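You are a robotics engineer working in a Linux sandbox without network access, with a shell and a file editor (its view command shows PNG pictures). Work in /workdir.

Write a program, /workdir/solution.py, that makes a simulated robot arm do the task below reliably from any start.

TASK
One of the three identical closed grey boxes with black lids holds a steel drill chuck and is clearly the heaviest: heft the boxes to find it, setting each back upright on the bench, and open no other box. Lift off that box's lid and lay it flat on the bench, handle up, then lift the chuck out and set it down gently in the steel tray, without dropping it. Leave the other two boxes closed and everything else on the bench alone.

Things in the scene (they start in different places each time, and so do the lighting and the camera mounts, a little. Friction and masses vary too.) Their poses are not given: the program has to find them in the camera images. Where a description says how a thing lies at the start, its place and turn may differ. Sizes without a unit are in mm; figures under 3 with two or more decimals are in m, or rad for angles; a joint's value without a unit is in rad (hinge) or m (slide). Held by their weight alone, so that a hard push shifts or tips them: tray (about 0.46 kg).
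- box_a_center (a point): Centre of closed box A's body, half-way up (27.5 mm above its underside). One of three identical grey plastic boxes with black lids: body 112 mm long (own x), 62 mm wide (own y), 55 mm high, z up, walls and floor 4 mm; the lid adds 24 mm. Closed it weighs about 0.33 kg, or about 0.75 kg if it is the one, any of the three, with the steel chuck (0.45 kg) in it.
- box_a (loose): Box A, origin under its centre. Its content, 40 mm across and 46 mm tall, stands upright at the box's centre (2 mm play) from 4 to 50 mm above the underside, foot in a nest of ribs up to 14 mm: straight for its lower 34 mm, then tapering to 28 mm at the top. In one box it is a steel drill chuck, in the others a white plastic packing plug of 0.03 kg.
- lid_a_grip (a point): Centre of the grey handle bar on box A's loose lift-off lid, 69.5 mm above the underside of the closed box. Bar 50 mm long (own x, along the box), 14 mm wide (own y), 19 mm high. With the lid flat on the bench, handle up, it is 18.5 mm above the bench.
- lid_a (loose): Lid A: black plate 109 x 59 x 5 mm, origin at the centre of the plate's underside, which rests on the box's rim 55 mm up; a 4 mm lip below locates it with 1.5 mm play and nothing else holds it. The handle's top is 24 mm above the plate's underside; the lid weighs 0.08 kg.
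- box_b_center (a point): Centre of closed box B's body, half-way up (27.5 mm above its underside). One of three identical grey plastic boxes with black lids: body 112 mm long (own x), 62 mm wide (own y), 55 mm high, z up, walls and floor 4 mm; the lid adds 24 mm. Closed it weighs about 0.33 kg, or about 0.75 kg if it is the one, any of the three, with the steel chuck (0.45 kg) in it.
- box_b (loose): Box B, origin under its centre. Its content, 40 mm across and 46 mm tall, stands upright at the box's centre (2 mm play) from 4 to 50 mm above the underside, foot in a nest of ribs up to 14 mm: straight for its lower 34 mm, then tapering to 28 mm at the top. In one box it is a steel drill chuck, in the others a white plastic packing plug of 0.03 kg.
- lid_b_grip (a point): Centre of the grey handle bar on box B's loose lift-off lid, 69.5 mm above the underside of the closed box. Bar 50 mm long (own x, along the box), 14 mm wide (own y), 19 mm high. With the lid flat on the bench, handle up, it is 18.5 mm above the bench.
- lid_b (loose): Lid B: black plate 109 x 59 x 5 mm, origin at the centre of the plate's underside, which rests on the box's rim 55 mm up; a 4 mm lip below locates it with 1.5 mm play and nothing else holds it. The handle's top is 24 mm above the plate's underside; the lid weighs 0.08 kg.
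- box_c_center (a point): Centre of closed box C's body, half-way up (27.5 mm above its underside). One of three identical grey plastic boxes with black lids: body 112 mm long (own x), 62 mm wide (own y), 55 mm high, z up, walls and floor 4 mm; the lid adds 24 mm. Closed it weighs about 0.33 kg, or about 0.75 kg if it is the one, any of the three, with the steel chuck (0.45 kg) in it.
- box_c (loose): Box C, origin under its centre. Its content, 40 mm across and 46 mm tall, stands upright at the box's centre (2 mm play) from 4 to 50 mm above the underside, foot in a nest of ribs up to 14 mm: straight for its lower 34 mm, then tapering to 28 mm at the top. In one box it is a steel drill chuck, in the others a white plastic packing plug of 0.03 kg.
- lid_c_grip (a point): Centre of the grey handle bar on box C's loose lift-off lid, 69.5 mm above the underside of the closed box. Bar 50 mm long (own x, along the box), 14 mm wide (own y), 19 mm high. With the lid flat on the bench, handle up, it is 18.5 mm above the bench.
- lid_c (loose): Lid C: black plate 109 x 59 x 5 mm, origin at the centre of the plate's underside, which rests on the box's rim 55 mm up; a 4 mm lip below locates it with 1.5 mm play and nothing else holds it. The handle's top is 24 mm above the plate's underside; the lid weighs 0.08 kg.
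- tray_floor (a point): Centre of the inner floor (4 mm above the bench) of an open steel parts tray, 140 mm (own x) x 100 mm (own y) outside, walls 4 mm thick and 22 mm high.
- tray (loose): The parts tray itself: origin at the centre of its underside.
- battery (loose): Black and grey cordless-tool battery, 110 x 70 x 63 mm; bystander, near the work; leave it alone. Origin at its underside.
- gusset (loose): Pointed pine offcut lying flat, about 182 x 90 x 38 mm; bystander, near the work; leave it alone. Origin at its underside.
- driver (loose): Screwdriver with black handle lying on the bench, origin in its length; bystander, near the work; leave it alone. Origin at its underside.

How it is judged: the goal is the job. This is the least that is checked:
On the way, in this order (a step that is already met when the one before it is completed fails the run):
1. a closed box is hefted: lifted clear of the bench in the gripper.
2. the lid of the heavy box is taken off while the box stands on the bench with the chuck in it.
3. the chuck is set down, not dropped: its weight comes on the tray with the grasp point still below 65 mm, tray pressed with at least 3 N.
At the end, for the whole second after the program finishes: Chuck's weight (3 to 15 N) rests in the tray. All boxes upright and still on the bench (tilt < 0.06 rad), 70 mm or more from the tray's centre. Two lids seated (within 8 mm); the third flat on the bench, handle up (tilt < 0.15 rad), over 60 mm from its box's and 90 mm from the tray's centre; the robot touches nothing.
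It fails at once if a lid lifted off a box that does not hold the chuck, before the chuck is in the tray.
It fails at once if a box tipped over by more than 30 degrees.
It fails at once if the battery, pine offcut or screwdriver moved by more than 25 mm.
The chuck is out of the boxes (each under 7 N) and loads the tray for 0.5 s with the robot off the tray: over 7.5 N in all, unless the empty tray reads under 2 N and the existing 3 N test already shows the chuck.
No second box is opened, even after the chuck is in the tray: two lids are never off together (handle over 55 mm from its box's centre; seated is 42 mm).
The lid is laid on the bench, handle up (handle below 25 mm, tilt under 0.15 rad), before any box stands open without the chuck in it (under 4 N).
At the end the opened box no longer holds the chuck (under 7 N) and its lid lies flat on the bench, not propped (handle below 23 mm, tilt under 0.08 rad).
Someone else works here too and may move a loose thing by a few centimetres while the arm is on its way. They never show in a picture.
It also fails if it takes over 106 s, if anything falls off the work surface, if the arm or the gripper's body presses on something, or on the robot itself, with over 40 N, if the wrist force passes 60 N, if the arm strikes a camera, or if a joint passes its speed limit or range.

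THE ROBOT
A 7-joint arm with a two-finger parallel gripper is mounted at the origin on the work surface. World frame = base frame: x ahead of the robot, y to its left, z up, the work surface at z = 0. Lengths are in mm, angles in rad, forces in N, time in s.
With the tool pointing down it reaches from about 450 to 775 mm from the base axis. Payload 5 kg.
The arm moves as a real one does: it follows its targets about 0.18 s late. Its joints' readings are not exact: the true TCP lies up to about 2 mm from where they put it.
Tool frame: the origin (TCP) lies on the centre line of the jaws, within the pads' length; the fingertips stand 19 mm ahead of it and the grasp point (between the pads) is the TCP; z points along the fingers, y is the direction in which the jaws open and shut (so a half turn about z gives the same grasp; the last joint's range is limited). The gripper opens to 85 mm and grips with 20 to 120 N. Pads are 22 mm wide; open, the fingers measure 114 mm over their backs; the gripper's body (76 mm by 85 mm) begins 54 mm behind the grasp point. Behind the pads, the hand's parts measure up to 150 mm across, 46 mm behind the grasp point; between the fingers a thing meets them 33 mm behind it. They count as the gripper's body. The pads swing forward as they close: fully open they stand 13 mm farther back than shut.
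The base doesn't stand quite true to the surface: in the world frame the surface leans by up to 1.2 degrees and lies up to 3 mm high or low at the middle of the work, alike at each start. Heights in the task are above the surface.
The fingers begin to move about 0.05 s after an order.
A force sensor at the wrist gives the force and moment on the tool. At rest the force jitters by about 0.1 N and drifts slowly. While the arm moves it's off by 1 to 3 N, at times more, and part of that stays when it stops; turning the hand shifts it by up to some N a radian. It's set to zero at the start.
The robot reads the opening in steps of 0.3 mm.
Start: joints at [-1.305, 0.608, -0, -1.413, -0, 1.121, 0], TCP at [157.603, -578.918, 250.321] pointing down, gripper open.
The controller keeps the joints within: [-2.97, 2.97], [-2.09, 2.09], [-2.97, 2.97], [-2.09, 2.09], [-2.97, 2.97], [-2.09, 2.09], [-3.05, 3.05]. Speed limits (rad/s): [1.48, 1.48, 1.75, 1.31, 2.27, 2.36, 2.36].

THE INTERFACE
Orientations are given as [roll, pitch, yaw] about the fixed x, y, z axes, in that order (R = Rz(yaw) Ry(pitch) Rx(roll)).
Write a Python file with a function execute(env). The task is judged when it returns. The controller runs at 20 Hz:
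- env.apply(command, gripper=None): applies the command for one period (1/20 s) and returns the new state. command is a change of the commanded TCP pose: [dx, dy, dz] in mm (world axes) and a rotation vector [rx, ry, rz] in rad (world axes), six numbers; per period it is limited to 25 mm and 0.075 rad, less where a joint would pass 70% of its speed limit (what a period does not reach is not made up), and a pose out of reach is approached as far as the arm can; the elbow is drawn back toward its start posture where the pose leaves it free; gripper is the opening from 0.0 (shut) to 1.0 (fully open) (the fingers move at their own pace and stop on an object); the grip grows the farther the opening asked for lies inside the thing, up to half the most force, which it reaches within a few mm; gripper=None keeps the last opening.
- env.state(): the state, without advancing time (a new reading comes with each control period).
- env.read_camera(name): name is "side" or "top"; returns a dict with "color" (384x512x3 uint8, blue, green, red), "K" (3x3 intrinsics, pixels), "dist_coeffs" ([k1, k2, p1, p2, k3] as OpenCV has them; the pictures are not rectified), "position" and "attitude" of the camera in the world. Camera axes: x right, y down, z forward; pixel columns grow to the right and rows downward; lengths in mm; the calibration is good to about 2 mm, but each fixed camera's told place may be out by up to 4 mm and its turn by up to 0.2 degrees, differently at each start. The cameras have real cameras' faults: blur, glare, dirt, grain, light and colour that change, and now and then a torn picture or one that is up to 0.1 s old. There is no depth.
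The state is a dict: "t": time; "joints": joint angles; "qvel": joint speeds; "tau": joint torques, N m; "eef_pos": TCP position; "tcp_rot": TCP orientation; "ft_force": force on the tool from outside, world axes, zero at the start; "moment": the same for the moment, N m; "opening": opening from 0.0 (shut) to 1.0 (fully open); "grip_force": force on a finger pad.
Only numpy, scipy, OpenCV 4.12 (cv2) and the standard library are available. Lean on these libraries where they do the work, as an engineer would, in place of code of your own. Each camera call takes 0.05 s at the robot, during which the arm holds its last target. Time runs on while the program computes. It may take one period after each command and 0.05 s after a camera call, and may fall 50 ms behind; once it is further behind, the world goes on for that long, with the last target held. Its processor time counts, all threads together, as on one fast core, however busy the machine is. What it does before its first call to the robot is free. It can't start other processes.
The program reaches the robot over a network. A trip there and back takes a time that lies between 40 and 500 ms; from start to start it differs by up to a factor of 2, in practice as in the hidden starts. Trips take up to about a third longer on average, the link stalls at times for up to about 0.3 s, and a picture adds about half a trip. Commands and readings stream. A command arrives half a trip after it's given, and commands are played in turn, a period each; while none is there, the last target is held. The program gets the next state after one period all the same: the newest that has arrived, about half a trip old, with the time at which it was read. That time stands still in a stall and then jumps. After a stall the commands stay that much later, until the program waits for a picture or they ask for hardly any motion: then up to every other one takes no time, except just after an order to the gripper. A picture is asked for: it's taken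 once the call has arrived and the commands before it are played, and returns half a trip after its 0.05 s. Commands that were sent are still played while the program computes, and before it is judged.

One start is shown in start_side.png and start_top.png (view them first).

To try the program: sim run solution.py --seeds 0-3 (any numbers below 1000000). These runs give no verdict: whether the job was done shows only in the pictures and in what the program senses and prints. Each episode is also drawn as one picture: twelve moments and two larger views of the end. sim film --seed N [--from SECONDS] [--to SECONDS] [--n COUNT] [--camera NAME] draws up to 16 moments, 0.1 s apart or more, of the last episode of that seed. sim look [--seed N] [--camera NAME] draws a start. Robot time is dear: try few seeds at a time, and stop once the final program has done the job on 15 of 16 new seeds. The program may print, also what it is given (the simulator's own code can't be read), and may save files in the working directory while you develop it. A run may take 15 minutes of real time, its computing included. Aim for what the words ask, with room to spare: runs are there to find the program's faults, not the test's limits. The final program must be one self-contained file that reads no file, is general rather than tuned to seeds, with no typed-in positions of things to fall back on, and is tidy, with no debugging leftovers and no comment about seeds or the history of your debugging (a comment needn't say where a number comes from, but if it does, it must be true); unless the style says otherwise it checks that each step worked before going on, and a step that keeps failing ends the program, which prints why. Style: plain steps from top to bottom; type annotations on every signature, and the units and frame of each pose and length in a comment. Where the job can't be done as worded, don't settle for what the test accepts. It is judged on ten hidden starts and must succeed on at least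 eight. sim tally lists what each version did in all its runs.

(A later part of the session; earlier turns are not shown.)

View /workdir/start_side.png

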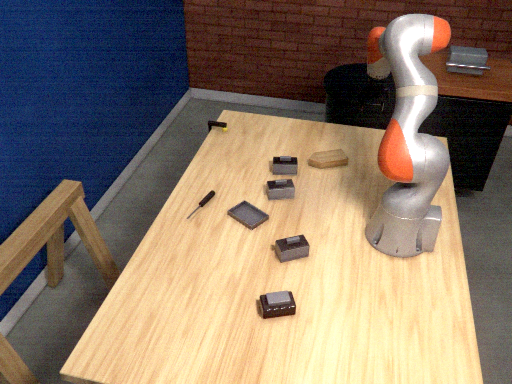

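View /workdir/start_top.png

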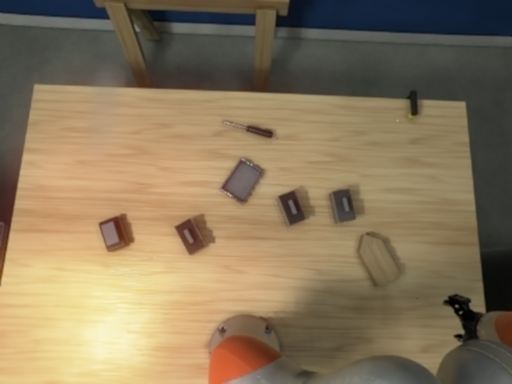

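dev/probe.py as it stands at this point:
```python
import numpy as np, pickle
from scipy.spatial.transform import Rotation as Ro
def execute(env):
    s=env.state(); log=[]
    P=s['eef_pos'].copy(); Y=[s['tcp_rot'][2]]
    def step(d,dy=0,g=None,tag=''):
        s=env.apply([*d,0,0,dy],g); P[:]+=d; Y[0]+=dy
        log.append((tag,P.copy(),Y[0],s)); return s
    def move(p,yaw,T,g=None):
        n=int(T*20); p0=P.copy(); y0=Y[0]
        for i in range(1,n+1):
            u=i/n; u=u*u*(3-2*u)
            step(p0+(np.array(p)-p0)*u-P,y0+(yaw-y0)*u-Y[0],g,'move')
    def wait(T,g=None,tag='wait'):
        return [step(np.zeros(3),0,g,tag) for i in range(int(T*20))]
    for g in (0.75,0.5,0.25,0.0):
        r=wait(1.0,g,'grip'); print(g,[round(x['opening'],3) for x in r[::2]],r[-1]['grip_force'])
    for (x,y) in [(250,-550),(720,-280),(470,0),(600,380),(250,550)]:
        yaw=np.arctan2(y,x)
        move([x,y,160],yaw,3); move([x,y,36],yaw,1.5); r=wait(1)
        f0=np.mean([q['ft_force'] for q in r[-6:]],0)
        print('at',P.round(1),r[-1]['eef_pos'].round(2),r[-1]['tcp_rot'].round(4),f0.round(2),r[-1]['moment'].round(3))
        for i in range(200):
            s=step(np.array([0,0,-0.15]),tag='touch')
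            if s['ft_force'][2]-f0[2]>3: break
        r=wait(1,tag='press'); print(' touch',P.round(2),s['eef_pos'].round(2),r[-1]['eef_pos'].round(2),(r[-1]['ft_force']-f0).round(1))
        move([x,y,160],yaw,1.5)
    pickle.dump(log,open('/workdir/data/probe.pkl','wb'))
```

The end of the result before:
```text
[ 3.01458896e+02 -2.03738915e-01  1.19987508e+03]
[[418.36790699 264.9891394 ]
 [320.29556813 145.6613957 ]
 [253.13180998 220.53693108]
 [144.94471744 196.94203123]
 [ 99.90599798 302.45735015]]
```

```bash
cd /workdir; sed -i 's/\[(250,-550),(720,-280),(470,0),(600,380),(250,550)\]/[(200,-570),(450,-240),(470,0),(735,160),(570,450),(150,570)]/' dev/probe.py; sim run dev/probe.py --seeds 1; cat > dev/p1.py <<'E'
import pickle,numpy as np
L=pickle.load(open('data/probe.pkl','rb'))
idx=[i for i in range(1,len(L)) if L[i][0]=='press' and L[i-1][0]=='touch']
for k in idx[2:4]:
  for i in range(k-12,k+16):
    t,P,Y,s=L[i]; print(t,round(i/20,2),round(s['t'],3),P[2].round(2),s['eef_pos'].round(2),s['ft_force'].round(2))
  print()
E
python3 dev/p1.py
```

```text
seed 1: ran (94.5 s)
  peaks (forces smoothed over 0.04 s; joint_speed as a share of its limit): {'wrist_N': 54.52, 'joint_speed': 0.43}
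  printed:
    0.75 [0.999, 0.999, 0.923, 0.765, 0.75, 0.75, 0.75, 0.75, 0.75, 0.75] 0.0
    0.5 [0.75, 0.75, 0.655, 0.504, 0.501, 0.501, 0.501, 0.501, 0.501, 0.501] 0.0
    0.25 [0.501, 0.501, 0.432, 0.261, 0.249, 0.249, 0.249, 0.249, 0.249, 0.249] 0.0
    0.0 [0.249, 0.249, 0.18, 0.006, 0.0, 0.0, 0.0, 0.0, 0.0, 0.0] 0.0
    at [ 200. -570.   36.] [ 200. -570.   36.] [ 3.1416  0.     -1.2333] [-0.03  0.34  0.21] [-0.007 -0.001  0.003]
     touch [ 200.   -570.      9.15] [ 200.02 -570.01   10.17] [ 200.04 -570.07    9.95] [-3.2  9.5 33.7]
    at [ 450. -240.   36.] [ 450. -240.   36.] [-3.1416  0.     -0.49  ] [0.7  0.75 0.07] [0.002 0.001 0.013]
     touch [ 450.  -240.    12.9] [ 450.01 -240.     14.09] [ 450.09 -240.03   13.77] [-12.    6.   53.1]
    at [470.   0.  36.] [469.99   0.    36.  ] [-3.1416  0.      0.    ] [0.09 1.05 0.5 ] [-0.002 -0.002  0.01 ]
     touch [470.    0.   15.3] [4.700e+02 1.000e-02 1.629e+01] [4.7007e+02 1.0000e-02 1.6010e+01] [-10.6  -0.2  50.9]
    at [735. 160.  36.] [734.99 160.01  36.  ] [-3.1416  0.      0.2143] [0.48 0.97 0.12] [0.006 0.002 0.015]
     touch [735.  160.   17.4] [735.   160.01  18.38] [735.05 160.03  18.18] [-8.3 -1.8 19.6]
    at [570. 450.  36.] [569.99 450.    36.  ] [3.1416 0.     0.6683] [0.2  1.28 0.1 ] [ 0.012 -0.     0.012]
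     touch [570.  450.   19.2] [570.   450.01  20.22] [570.04 450.05  20.03] [-7.2 -5.9 23.2]
    at [150. 570.  36.] [149.99 570.    36.  ] [3.1416 0.     1.3135] [-0.48  1.43  0.3 ] [0.012 0.002 0.014]
     touch [150.   570.    18.75] [149.98 570.01  19.77] [150.01 570.07  19.53] [ -2.5 -10.3  34.5]
seed 1 drawn, picture: /workdir/pics/film_13_1.png
1 run
touch 48.45 48.442 16.95 [4.70e+02 1.00e-02 1.79e+01] [0.57 0.97 0.64]
touch 48.5 48.492 16.8 [470.     0.    17.75] [0.5  1.1  0.48]
touch 48.55 48.542 16.65 [470.     0.    17.59] [0.65 1.01 0.78]
touch 48.6 48.592 16.5 [469.99   0.    17.44] [0.78 0.96 0.71]
touch 48.65 48.642 16.35 [469.99  -0.    17.3 ] [0.46 0.79 0.35]
touch 48.7 48.692 16.2 [4.6999e+02 1.0000e-02 1.7150e+01] [0.4  1.09 0.26]
touch 48.75 48.742 16.05 [4.6999e+02 1.0000e-02 1.7000e+01] [0.51 0.96 0.17]
touch 48.8 48.792 15.9 [469.99   0.    16.84] [0.65 0.92 0.37]
touch 48.85 48.842 15.75 [469.99   0.    16.69] [0.49 0.89 0.76]
touch 48.9 48.892 15.6 [470.     0.    16.55] [0.47 0.86 0.52]
touch 48.95 48.925 15.45 [469.99   0.    16.44] [0.54 1.13 0.46]
touch 49.0 48.983 15.3 [4.700e+02 1.000e-02 1.629e+01] [-0.54  1.1   7.03]
press 49.05 49.025 15.3 [4.7001e+02 1.0000e-02 1.6240e+01] [-1.97  0.65 14.39]
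press 49.1 49.083 15.3 [4.7002e+02 1.0000e-02 1.6180e+01] [-4.15  0.77 23.26]
press 49.15 49.133 15.3 [4.7004e+02 2.0000e-02 1.6140e+01] [-5.64  0.71 30.49]
press 49.2 49.192 15.3 [4.7005e+02 1.0000e-02 1.6080e+01] [-7.41  0.82 39.  ]
press 49.25 49.242 15.3 [4.7006e+02 2.0000e-02 1.6060e+01] [-8.66  1.01 44.  ]
press 49.3 49.292 15.3 [4.7006e+02 1.0000e-02 1.6040e+01] [-9.36  1.03 47.  ]
press 49.35 49.342 15.3 [4.7007e+02 2.0000e-02 1.6020e+01] [-9.84  0.95 48.63]
press 49.4 49.392 15.3 [4.7007e+02 1.0000e-02 1.6020e+01] [-10.14   0.78  49.84]
press 49.45 49.425 15.3 [4.7007e+02 1.0000e-02 1.6010e+01] [-10.12   0.83  50.43]
press 49.5 49.492 15.3 [470.08   0.    16.01] [-10.28   0.96  50.86]
press 49.55 49.542 15.3 [4.7008e+02 1.0000e-02 1.6010e+01] [-10.46   0.77  51.1 ]
press 49.6 49.583 15.3 [4.7007e+02 1.0000e-02 1.6010e+01] [-10.5    0.96  51.19]
press 49.65 49.642 15.3 [4.7007e+02 1.0000e-02 1.6010e+01] [-10.61   0.69  51.39]
press 49.7 49.692 15.3 [4.7007e+02 2.0000e-02 1.6010e+01] [-10.47   0.99  51.35]
press 49.75 49.742 15.3 [4.7007e+02 1.0000e-02 1.6000e+01] [-10.57   0.75  51.55]
press 49.8 49.792 15.3 [4.7008e+02 1.0000e-02 1.6010e+01] [-10.66   0.94  51.49]

touch 62.65 62.642 19.05 [734.99 160.    20.  ] [0.28 0.98 0.13]
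touch 62.7 62.683 18.9 [734.99 160.    19.87] [0.62 0.76 0.29]
touch 62.75 62.733 18.75 [734.99 160.01  19.72] [0.54 0.68 0.03]
touch 62.8 62.775 18.6 [734.99 160.    19.6 ] [ 0.73  1.05 -0.03]
touch 62.85 62.833 18.45 [734.99 160.    19.42] [ 0.77  0.8  -0.04]
touch 62.9 62.883 18.3 [735.   160.01  19.27] [ 0.52  0.7  -0.13]
touch 62.95 62.942 18.15 [734.99 160.    19.1 ] [0.63 0.83 0.12]
touch 63.0 62.992 18.0 [734.99 160.    18.94] [0.81 0.92 0.16]
touch 63.05 63.025 17.85 [734.99 160.    18.85] [ 0.8   0.78 -0.07]
touch 63.1 63.092 17.7 [734.99 160.    18.65] [ 0.67  0.69 -0.03]
touch 63.15 63.142 17.55 [734.99 160.    18.49] [ 0.73  1.03 -0.13]
touch 63.2 63.192 17.4 [735.   160.01  18.38] [-0.25  1.07  3.29]
press 63.25 63.225 17.4 [735.01 160.01  18.35] [-1.23  0.8   4.98]
press 63.3 63.283 17.4 [735.02 160.02  18.3 ] [-2.5   0.52  8.53]
press 63.35 63.342 17.4 [735.02 160.01  18.26] [-4.    0.05 12.05]
press 63.4 63.392 17.4 [735.03 160.03  18.23] [-5.41 -0.51 14.98]
press 63.45 63.442 17.4 [735.04 160.02  18.21] [-6.   -0.51 16.86]
press 63.5 63.483 17.4 [735.04 160.02  18.2 ] [-6.58 -0.45 17.92]
press 63.55 63.533 17.4 [735.05 160.03  18.2 ] [-6.93 -0.67 18.5 ]
press 63.6 63.583 17.4 [735.05 160.03  18.19] [-7.2  -0.76 19.15]
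press 63.65 63.642 17.4 [735.05 160.03  18.19] [-7.34 -0.89 19.42]
press 63.7 63.692 17.4 [735.05 160.03  18.19] [-7.29 -0.92 19.62]
press 63.75 63.733 17.4 [735.05 160.03  18.18] [-7.42 -0.75 19.79]
press 63.8 63.792 17.4 [735.05 160.03  18.18] [-7.6  -0.84 19.74]
press 63.85 63.833 17.4 [735.05 160.03  18.18] [-7.43 -0.8  19.76]
press 63.9 63.892 17.4 [735.05 160.03  18.18] [-7.55 -0.67 19.74]
press 63.95 63.933 17.4 [735.05 160.03  18.19] [-7.52 -0.6  19.58]
press 64.0 63.975 17.4 [735.05 160.02  18.18] [-7.66 -0.81 19.83]
```

```bash
cd /workdir; cat > dev/pl.py <<'E'
import numpy as np
P=np.array([(200,-570,10.2),(450,-240,14.25),(470,0,16.38),(735,160,18.43),(570,450,20.3),(150,570,19.9)])
A=np.c_[P[:,:2],np.ones(6)];c=np.linalg.lstsq(A,P[:,2]-19,rcond=None)[0];print(c,A@c-P[:,2]+19)
E
python3 dev/pl.py
cat > dev/vis.py <<'E'
from __future__ import annotations
from dataclasses import dataclass, field
import cv2
import numpy as np
from scipy.optimize import approx_fprime, least_squares
from scipy.spatial.transform import Rotation
cv2.setNumThreads(1)
Array = np.ndarray
BENCH = np.array([0.0035, 0.0087, -4.4])

def bench_z(xy): return float(BENCH[:2] @ xy[:2] + BENCH[2])
BENCH_TILT = Rotation.from_rotvec([BENCH[1], -BENCH[0], 0.0])
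TM=BENCH_TILT.as_matrix()

@dataclass
class Shape:
    corners: Array
    normals: Array
    labels: list
    shades: Array

def ring(l,w,z): return np.array([[l/2,w/2,z],[-l/2,w/2,z],[-l/2,-w/2,z],[l/2,-w/2,z]])
def walls(l,w,z0,z1,inward=False):
    a,b=ring(l,w,z0),ring(l,w,z1)
    q=[np.array([a[i],a[(i+1)%4],b[(i+1)%4],b[i]]) for i in range(4)]
    return [f[::-1] for f in q] if inward else q
def rim(l,w,z,t):
    a,b=ring(l,w,z),ring(l-2*t,w-2*t,z)
    return [np.array([a[i],a[(i+1)%4],b[(i+1)%4],b[i]]) for i in range(4)]
def shape(*patches):
    c=np.array([f for fs,_ in patches for f in fs])
    return Shape(c,np.cross(c[:,1]-c[:,0],c[:,2]-c[:,1]),[i+1 for i,(fs,_) in enumerate(patches) for f in fs],np.array([(0,0)]+[s for _,s in patches],np.float32))
BLACK,GREY,STEEL=(-1.3,.35),(-.6,.35),(-.25,.4)
def each(fs,s): return [([f],s) for f in fs]
BOX=shape(*each(walls(112,62,0,55),GREY),([ring(112,62,55)],GREY),(walls(109,59,55,60)+[ring(109,59,60)],BLACK),(walls(50,14,60,79),GREY),([ring(50,14,79)],GREY))
BOX=shape(*each(walls(112,62,0,55)[:3],GREY),([walls(112,62,0,55)[3]],GREY),(walls(111,61,55,60)+[ring(110,60,60)],BLACK),(walls(50,14,60,79),GREY),([ring(50,14,79)],GREY))
TRAY=shape(([ring(132,92,4)],STEEL),*each(walls(132,92,4,22,True),GREY),(rim(140,100,22,4),STEEL),*each(walls(140,100,0,22),GREY))
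BATTERY=shape((walls(110,70,0,45)+[ring(110,70,45)],BLACK),(walls(75,50,45,63)+[ring(75,50,63)],GREY))

class View:
    def __init__(s,shot,color=None):
        s.K,s.dist,s.pos=shot['K'],shot['dist_coeffs'],np.array(shot['position'],float)
        s.R=Rotation.from_euler('xyz',shot['attitude']).as_matrix()
        s.img=(shot['color'] if color is None else color).astype(np.float32)
        bg=cv2.medianBlur(s.img.astype(np.uint8),61).astype(np.float32)
        r=np.log((cv2.GaussianBlur(s.img,(0,0),.7)+12)/(bg+12))
        s.feat=np.dstack([r.mean(2),r[...,0]-r[...,2]])
        s.free=np.ones(s.img.shape[:2],bool)
    def project(s,p):
        z=np.zeros(3)
        return cv2.projectPoints((p.reshape(-1,3)-s.pos)@s.R,z,z,s.K,s.dist)[0].reshape(*p.shape[:-1],2)
    def to_bench(s,px,h=0):
        d=s.R@np.append(cv2.undistortPoints(np.array([[px]],float),s.K,s.dist)[0,0],1)
        t=(bench_z(s.pos)+h-s.pos[2])/(d[2]-BENCH[:2]@d[:2])
        return (s.pos+t*d)[:2]
    def faces(s,sh,pose):
        c,n=np.cos(pose[2]),np.sin(pose[2])
        R=TM@np.array([[c,-n,0],[n,c,0],[0,0,1]])
        w=sh.corners@R.T+[pose[0],pose[1],bench_z(pose)]
        vis=np.einsum('ij,ij->i',sh.normals@R.T,s.pos-w[:,0])>0
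        return s.project(w[vis]),np.array(sh.labels)[vis]
def draw(faces,origin,size,ss):
    out=np.zeros((size[1]*ss,size[0]*ss),np.uint8)
    for q,l in zip(np.round(((faces[0]-origin+.5)*ss-.5)*16).astype(np.int32),faces[1]):
        cv2.fillConvexPoly(out,q,int(l),cv2.LINE_8,4)
    return out
def window(faces,pad):
    p=faces[0].reshape(-1,2); lo=np.floor(p.min(0)).astype(int)-pad
    return lo,np.ceil(p.max(0)).astype(int)+pad+1-lo
def crop(im,lo,size):
    return cv2.warpAffine(im,np.float32([[1,0,-lo[0]],[0,1,-lo[1]]]),tuple(int(v) for v in size),flags=cv2.INTER_NEAREST)

def search(view,sh,centre,reach,yaws):
    """best (score, pose)"""
    best=(-1,None)
    for yaw in yaws:
        pose=np.array([*centre,yaw]); f=view.faces(sh,pose); lo,size=window(f,4)
        lab=draw(f,lo,size,2)
        t=cv2.GaussianBlur(cv2.resize(sh.shades[lab],tuple(size),interpolation=cv2.INTER_AREA),(0,0),1.)
        sc=cv2.matchTemplate(crop(view.feat,lo-reach,size+2*reach),t,cv2.TM_CCOEFF_NORMED)
        _,v,_,at=cv2.minMaxLoc(sc)
        if v>best[0]:
            best=(v,np.append(view.to_bench(view.project(np.array([[*centre,bench_z(centre)+30]]))[0]+at-reach,30),yaw))
    return best

SS=4
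def refine(view,sh,pose,blur=.8,dbg=None,band=4):
    f=view.faces(sh,pose); lo,size=window(f,7)
    sil=(draw(f,lo,size,1)>0).astype(np.uint8)
    use=(cv2.distanceTransform(1-sil,cv2.DIST_L2,3)<=band)&(crop(view.free.astype(np.uint8),lo,size)>0)
    y=crop(view.img,lo,size)[use]
    v,u=np.nonzero(use); ang=np.arctan2(v/size[1]-.5,u/size[0]-.5)
    sect=np.maximum(0,1-np.abs((ang[:,None]*6/np.pi-np.arange(12)+6)%12-6))
    L=len(sh.shades)
    cell=(np.arange(size[1]*SS)[:,None]//SS*size[0]+np.arange(size[0]*SS)//SS)*L
    scale=np.array([1,1,.02])
    def model(d):
        lab=draw(view.faces(sh,pose+d*scale),lo,size,SS)
        cov=np.bincount((cell+lab).ravel(),minlength=size[0]*size[1]*L).reshape(size[1],size[0],L).astype(np.float32)/SS**2
        cov=cv2.GaussianBlur(cov,(0,0),blur)[use]
        A=np.hstack([cov[:,1:],cov[:,:1]*sect])
        return A@np.linalg.solve(A.T@A+1e-3*np.eye(A.shape[1]),A.T@y)
    def res(d): return (model(d)-y).ravel()
    def jac(d): return np.stack([(res(d+e)-res(d-e))/2 for e in np.eye(3)],1)
    r=least_squares(res,np.zeros(3),jac,loss='soft_l1',f_scale=.15*y.std(0).mean(),x_scale=5,max_nfev=8,ftol=1e-3)
    if dbg is not None:
        a=crop(view.img,lo,size);b=a.copy();b[use]=model(r.x);c=a*0+128;c[use]+=2*(a-b)[use]
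        dbg.append(np.clip(np.vstack([cv2.resize(k,(200,200),interpolation=cv2.INTER_NEAREST) for k in (a,b,c)]),0,255).astype(np.uint8))
    return pose+r.x*scale,1-np.mean(r.fun**2)/y.var(0).mean()
E
cat > dev/t1.py <<'E'
import sys; sys.path.insert(0,'dev')
from vis import *
import pickle,glob,time
np.set_printoptions(precision=1,suppress=True,linewidth=200)
fs=sorted(glob.glob('data/g*.pkl'),key=lambda f:int(f.split('/g')[1].split('_')[0]))
D=[];DB=[]
for f in fs:
    d=pickle.load(open(f,'rb'))
    top=View(d[0][1],np.median([d[i][1]['color'] for i in (0,2,4)],0)); side=View(d[1][1],np.median([d[i][1]['color'] for i in (1,3,5)],0))
    t=time.process_time(); print(f)
    tiles=[(x,y) for x in range(350,800,140) for y in range(-560,561,140) if 380<np.hypot(x,y)<850]
    for nm,sh,n in(('box',BOX,3),('tray',TRAY,1)):
        c=sorted([search(top,sh,np.array(c),22,np.arange(12)*np.pi/12) for c in tiles],key=lambda k:-k[0])
        keep=[]
        for s,p in c:
            if all(np.linalg.norm(p[:2]-q[:2])>70 for _,q in keep): keep.append((s,p))
        print(' ',nm,[round(s,2) for s,_ in keep[:6]],round(time.process_time()-t,2))
        for s,p in keep[:n]:
            dbg=[]
            a,qa=refine(top,sh,p); a,qa=refine(top,sh,a,dbg=dbg); b,qb=refine(side,sh,a); b,qb=refine(side,sh,b,dbg=dbg)
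            print('    ',a*[1,1,57.3],(a-p)*[1,1,57.3],(b-a)*[1,1,57.3],round(qa,3),round(qb,3)); DB.append(np.hstack(dbg))
    print(time.process_time()-t)
cv2.imwrite('pics/z.png',np.vstack([np.hstack(DB[i:i+4]) for i in (0,16,44)]))
E
OMP_NUM_THREADS=1 OPENBLAS_NUM_THREADS=1 python3 dev/t1.py
```

View /workdir/pics/z.png

```text
[ 3.64809624e-03  8.51547592e-03 -4.51409565e+00] [ 0.16170232 -0.16616656 -0.17949042  0.09973123  0.09728337 -0.01305994]
data/g0_862.pkl
  box [0.91, 0.91, 0.9, 0.71, 0.66, 0.49] 0.46
     [ 544.9 -123.5   40. ] [-2.3  2.2 -5. ] [-1.9  9.7  1.6] 0.942 0.944
     [659.5 211.7 162. ] [-2.4  2.5 -3. ] [-2.8  8.3 -0.7] 0.95 0.943
     [ 409.8 -255.8  135.7] [-1.7  4.5  0.7] [-2.2  9.6 -0.6] 0.949 0.939
  tray [0.64, 0.64, 0.63, 0.59, 0.55, 0.31] 1.19
     [432.7 209.6   3.6] [  4.7   1.2 -11.4] [ 0.3  9.8 -1.5] 0.764 0.901
1.294967666
data/g1_863.pkl
  box [0.93, 0.92, 0.92, 0.82, 0.62, 0.54] 0.47
     [648.8 -14.4 165.6] [-1.7  2.2  0.5] [ 0.9 -1.1 -1.2] 0.961 0.927
     [ 598.3 -170.4  169.8] [-2.   1.6  4.8] [ 0.6 -2.7 -0.9] 0.961 0.919
     [ 580.3 -327.5    3.5] [-2.8  3.   3.5] [ 0.7 -3.9  1.5] 0.943 0.88
  tray [0.88, 0.61, 0.6, 0.54, 0.53, 0.3] 1.17
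     [590.2 264.1  -3.3] [ 2.2 -0.6 -3.3] [-5.5  0.1 -0. ] 0.866 0.936
1.233344565
data/g2_1598.pkl
  box [0.91, 0.83, 0.79, 0.73, 0.6, 0.53] 0.46
     [618.7 -31.2  29.6] [-1.1  2.5 -0.4] [ 2.1  0.7 -0.7] 0.946 0.948
     [503.9 124.  169.3] [ 0.9 -0.4  4.3] [2.  2.9 0.7] 0.944 0.934
     [365.3 220.1  31.2] [-0.7  3.5  1.2] [2.2 3.8 0.3] 0.937 0.94
  tray [0.82, 0.57, 0.54, 0.52, 0.52, 0.33] 1.15
     [ 486.5 -179.7   26.6] [ 1.7 -0.7 -3.4] [ 1.4  9.2 -2.8] 0.765 0.967
1.2290076019999998
data/g3_1600.pkl
  box [0.91, 0.8, 0.76, 0.74, 0.64, 0.51] 0.49
     [ 558.7 -151.6    0.4] [0.3 2.6 0.4] [6.6 0.1 1.4] 0.949 0.908
     [534.1 230.3 173. ] [-1.2  7.4  8. ] [ 2.9  4.  -0.3] 0.938 0.92
     [ 379.1 -468.7   19.1] [ 2.9 -3.2  4.1] [ 7.6 -2.2 -2.6] 0.781 0.876
  tray [0.83, 0.65, 0.61, 0.57, 0.56, 0.31] 1.19
     [426.1  80.9 161.7] [-1.2  0.4 -3.3] [ 2.4  7.2 -0.1] 0.764 0.939
1.2591039630000003
data/g4_1599.pkl
  box [0.94, 0.92, 0.9, 0.78, 0.62, 0.54] 0.46
     [ 551.2 -298.3  161.9] [-0.4  1.2 -3.2] [ 2.   3.8 -0.6] 0.953 0.954
     [548.  250.8  -3.7] [ 0.1 -2.1 -3.7] [-1.7  4.1 -0.2] 0.961 0.909
     [489.6 123.5  17.8] [-3.5  1.3  2.8] [-0.2  4.  -0.8] 0.959 0.92
  tray [0.68, 0.55, 0.52, 0.5, 0.5, 0.31] 1.16
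     [ 412.2 -125.4  168.2] [-0.8 -3.2  3.1] [-4.9  9.1  2.7] 0.729 0.951
1.2133735760000004
data/g5_1597.pkl
  box [0.88, 0.86, 0.72, 0.7, 0.61, 0.55] 0.45
     [ 572.2 -165.7  124.4] [1.  3.  4.3] [ 3.4 -1.3  0.7] 0.956 0.917
     [516.2 235.6  47.6] [3.8 4.9 2.6] [3.6 2.6 0.2] 0.958 0.95
     [ 401.  -511.4   23.7] [ 6.3 -9.1 -6.3] [ 0.8 -7.4 -0.6] 0.741 0.913
  tray [0.75, 0.56, 0.56, 0.56, 0.54, 0.38] 1.11
     [ 538.2 -401.8  177. ] [-2.3 -5.  12. ] [ 6.5  9.3 -0.1] 0.696 0.861
1.1982862899999995
data/g6_2948.pkl
  box [0.92, 0.9, 0.84, 0.71, 0.48, 0.46] 0.46
     [562.6 126.2  32.1] [-1.5  1.1  2.1] [ 1.1  0.4 -1.2] 0.953 0.919
     [676.6  11.8  30.1] [-2.1  1.7  0.1] [ 0.5 -1.5 -0.6] 0.944 0.924
     [395.7 269.3  48.2] [-4.5  1.1  3.2] [0.4 2.  0.6] 0.905 0.908
  tray [0.63, 0.58, 0.58, 0.55, 0.54, 0.28] 1.14
     [411.5 275.3  48.2] [-2.4  5.   3.2] [3.  4.4 9.6] 0.788 0.756
1.221775269
data/g7_2954.pkl
  box [0.93, 0.91, 0.89, 0.64, 0.61, 0.55] 0.47
     [420.6 182.1  58.7] [ 1.5  0.6 -1.3] [-1.8 -6.1  1.2] 0.955 0.938
     [512.8  -2.7  77.3] [-2.6 -2.4  2.3] [-0.3 -6.8  2.3] 0.941 0.913
     [534.7 209.6  94.2] [-1.9  0.1  4.2] [-0.3 -3.8  2.2] 0.941 0.937
  tray [0.61, 0.55, 0.54, 0.52, 0.5, 0.32] 1.19
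     [ 553.6 -138.7   17. ] [-2.2  3.6  2. ] [ 1.7 -2.  -0.6] 0.66 0.788
1.2563423050000004
data/g8_2957.pkl
  box [0.93, 0.89, 0.8, 0.68, 0.62, 0.54] 0.45
     [ 565.1 -318.4   87.8] [ 0.8  1.  -2.2] [-2.6 17.7  0.5] 0.939 0.936
     [535.2 -54.7 139.7] [-0.6  4.6  4.7] [-3.3 16.1 -1.6] 0.94 0.933
     [540.7 313.9 167.9] [-0.4  0.5  2.9] [-5.9 13.6  0.4] 0.928 0.941
  tray [0.81, 0.6, 0.59, 0.59, 0.56, 0.27] 1.14
     [539.1 110.2  10.1] [-1.  -0.5 -4.9] [ 0.2  0.  -0.4] 0.818 0.657
1.2076524959999997
data/g9_2951.pkl
  box [0.9, 0.88, 0.85, 0.81, 0.62, 0.49] 0.48
     [ 494.3 -192.5  168.2] [2.  3.6 3.2] [5.2 0.9 0.5] 0.961 0.929
     [ 397.4 -328.9  148.8] [ 1.7  0.6 -1.3] [ 5.3  0.1 -2.3] 0.929 0.872
     [540.2 -18.9 150.6] [1.3 0.9 0.6] [ 5.8  3.7 -2. ] 0.95 0.909
  tray [0.76, 0.58, 0.57, 0.56, 0.53, 0.27] 1.18
     [409.2 305.6  -0.9] [-0.4 -1.5 -0.9] [7.7 4.4 0.4] 0.805 0.897
1.2496518919999993
data/g10_4201.pkl
  box [0.92, 0.92, 0.86, 0.76, 0.63, 0.52] 0.47
     [481.9 -23.8 119.4] [-3.1  1.4 -0.6] [7.2 6.4 0.3] 0.964 0.89
     [ 525.  -277.2  111.9] [-0.7  1.5 -8.1] [ 7.2  6.3 -1.5] 0.949 0.89
     [534.9 152.7  23.8] [-1.7  4.  -6.2] [ 7.5  5.8 -0.4] 0.953 0.887
  tray [0.86, 0.59, 0.58, 0.55, 0.48, 0.3] 1.16
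     [515.3 290.7  -6.2] [ 4.6 -3.  -6.2] [0.8 7.6 0.5] 0.843 0.917
1.2254127500000003
data/g11_4204.pkl
  box [0.91, 0.89, 0.86, 0.78, 0.62, 0.58] 0.43
     [644.6 -26.4 134.6] [-0.3 -0.7 -0.4] [12.2  2.4 -0.8] 0.905 0.954
     [ 512.5 -145.1  151.8] [ 0.8 -1.   1.8] [12.7  3.9  0.3] 0.908 0.944
     [ 417.2 -316.4  137. ] [-2.6 -1.5  2. ] [13.8  0.2  2.1] 0.897 0.931
  tray [0.82, 0.71, 0.67, 0.64, 0.5, 0.38] 1.08
     [575.5 353.2  21.1] [-6.2 -2.3  6.1] [16.1  8.9 -0.7] 0.728 0.851
1.1827687939999993
```

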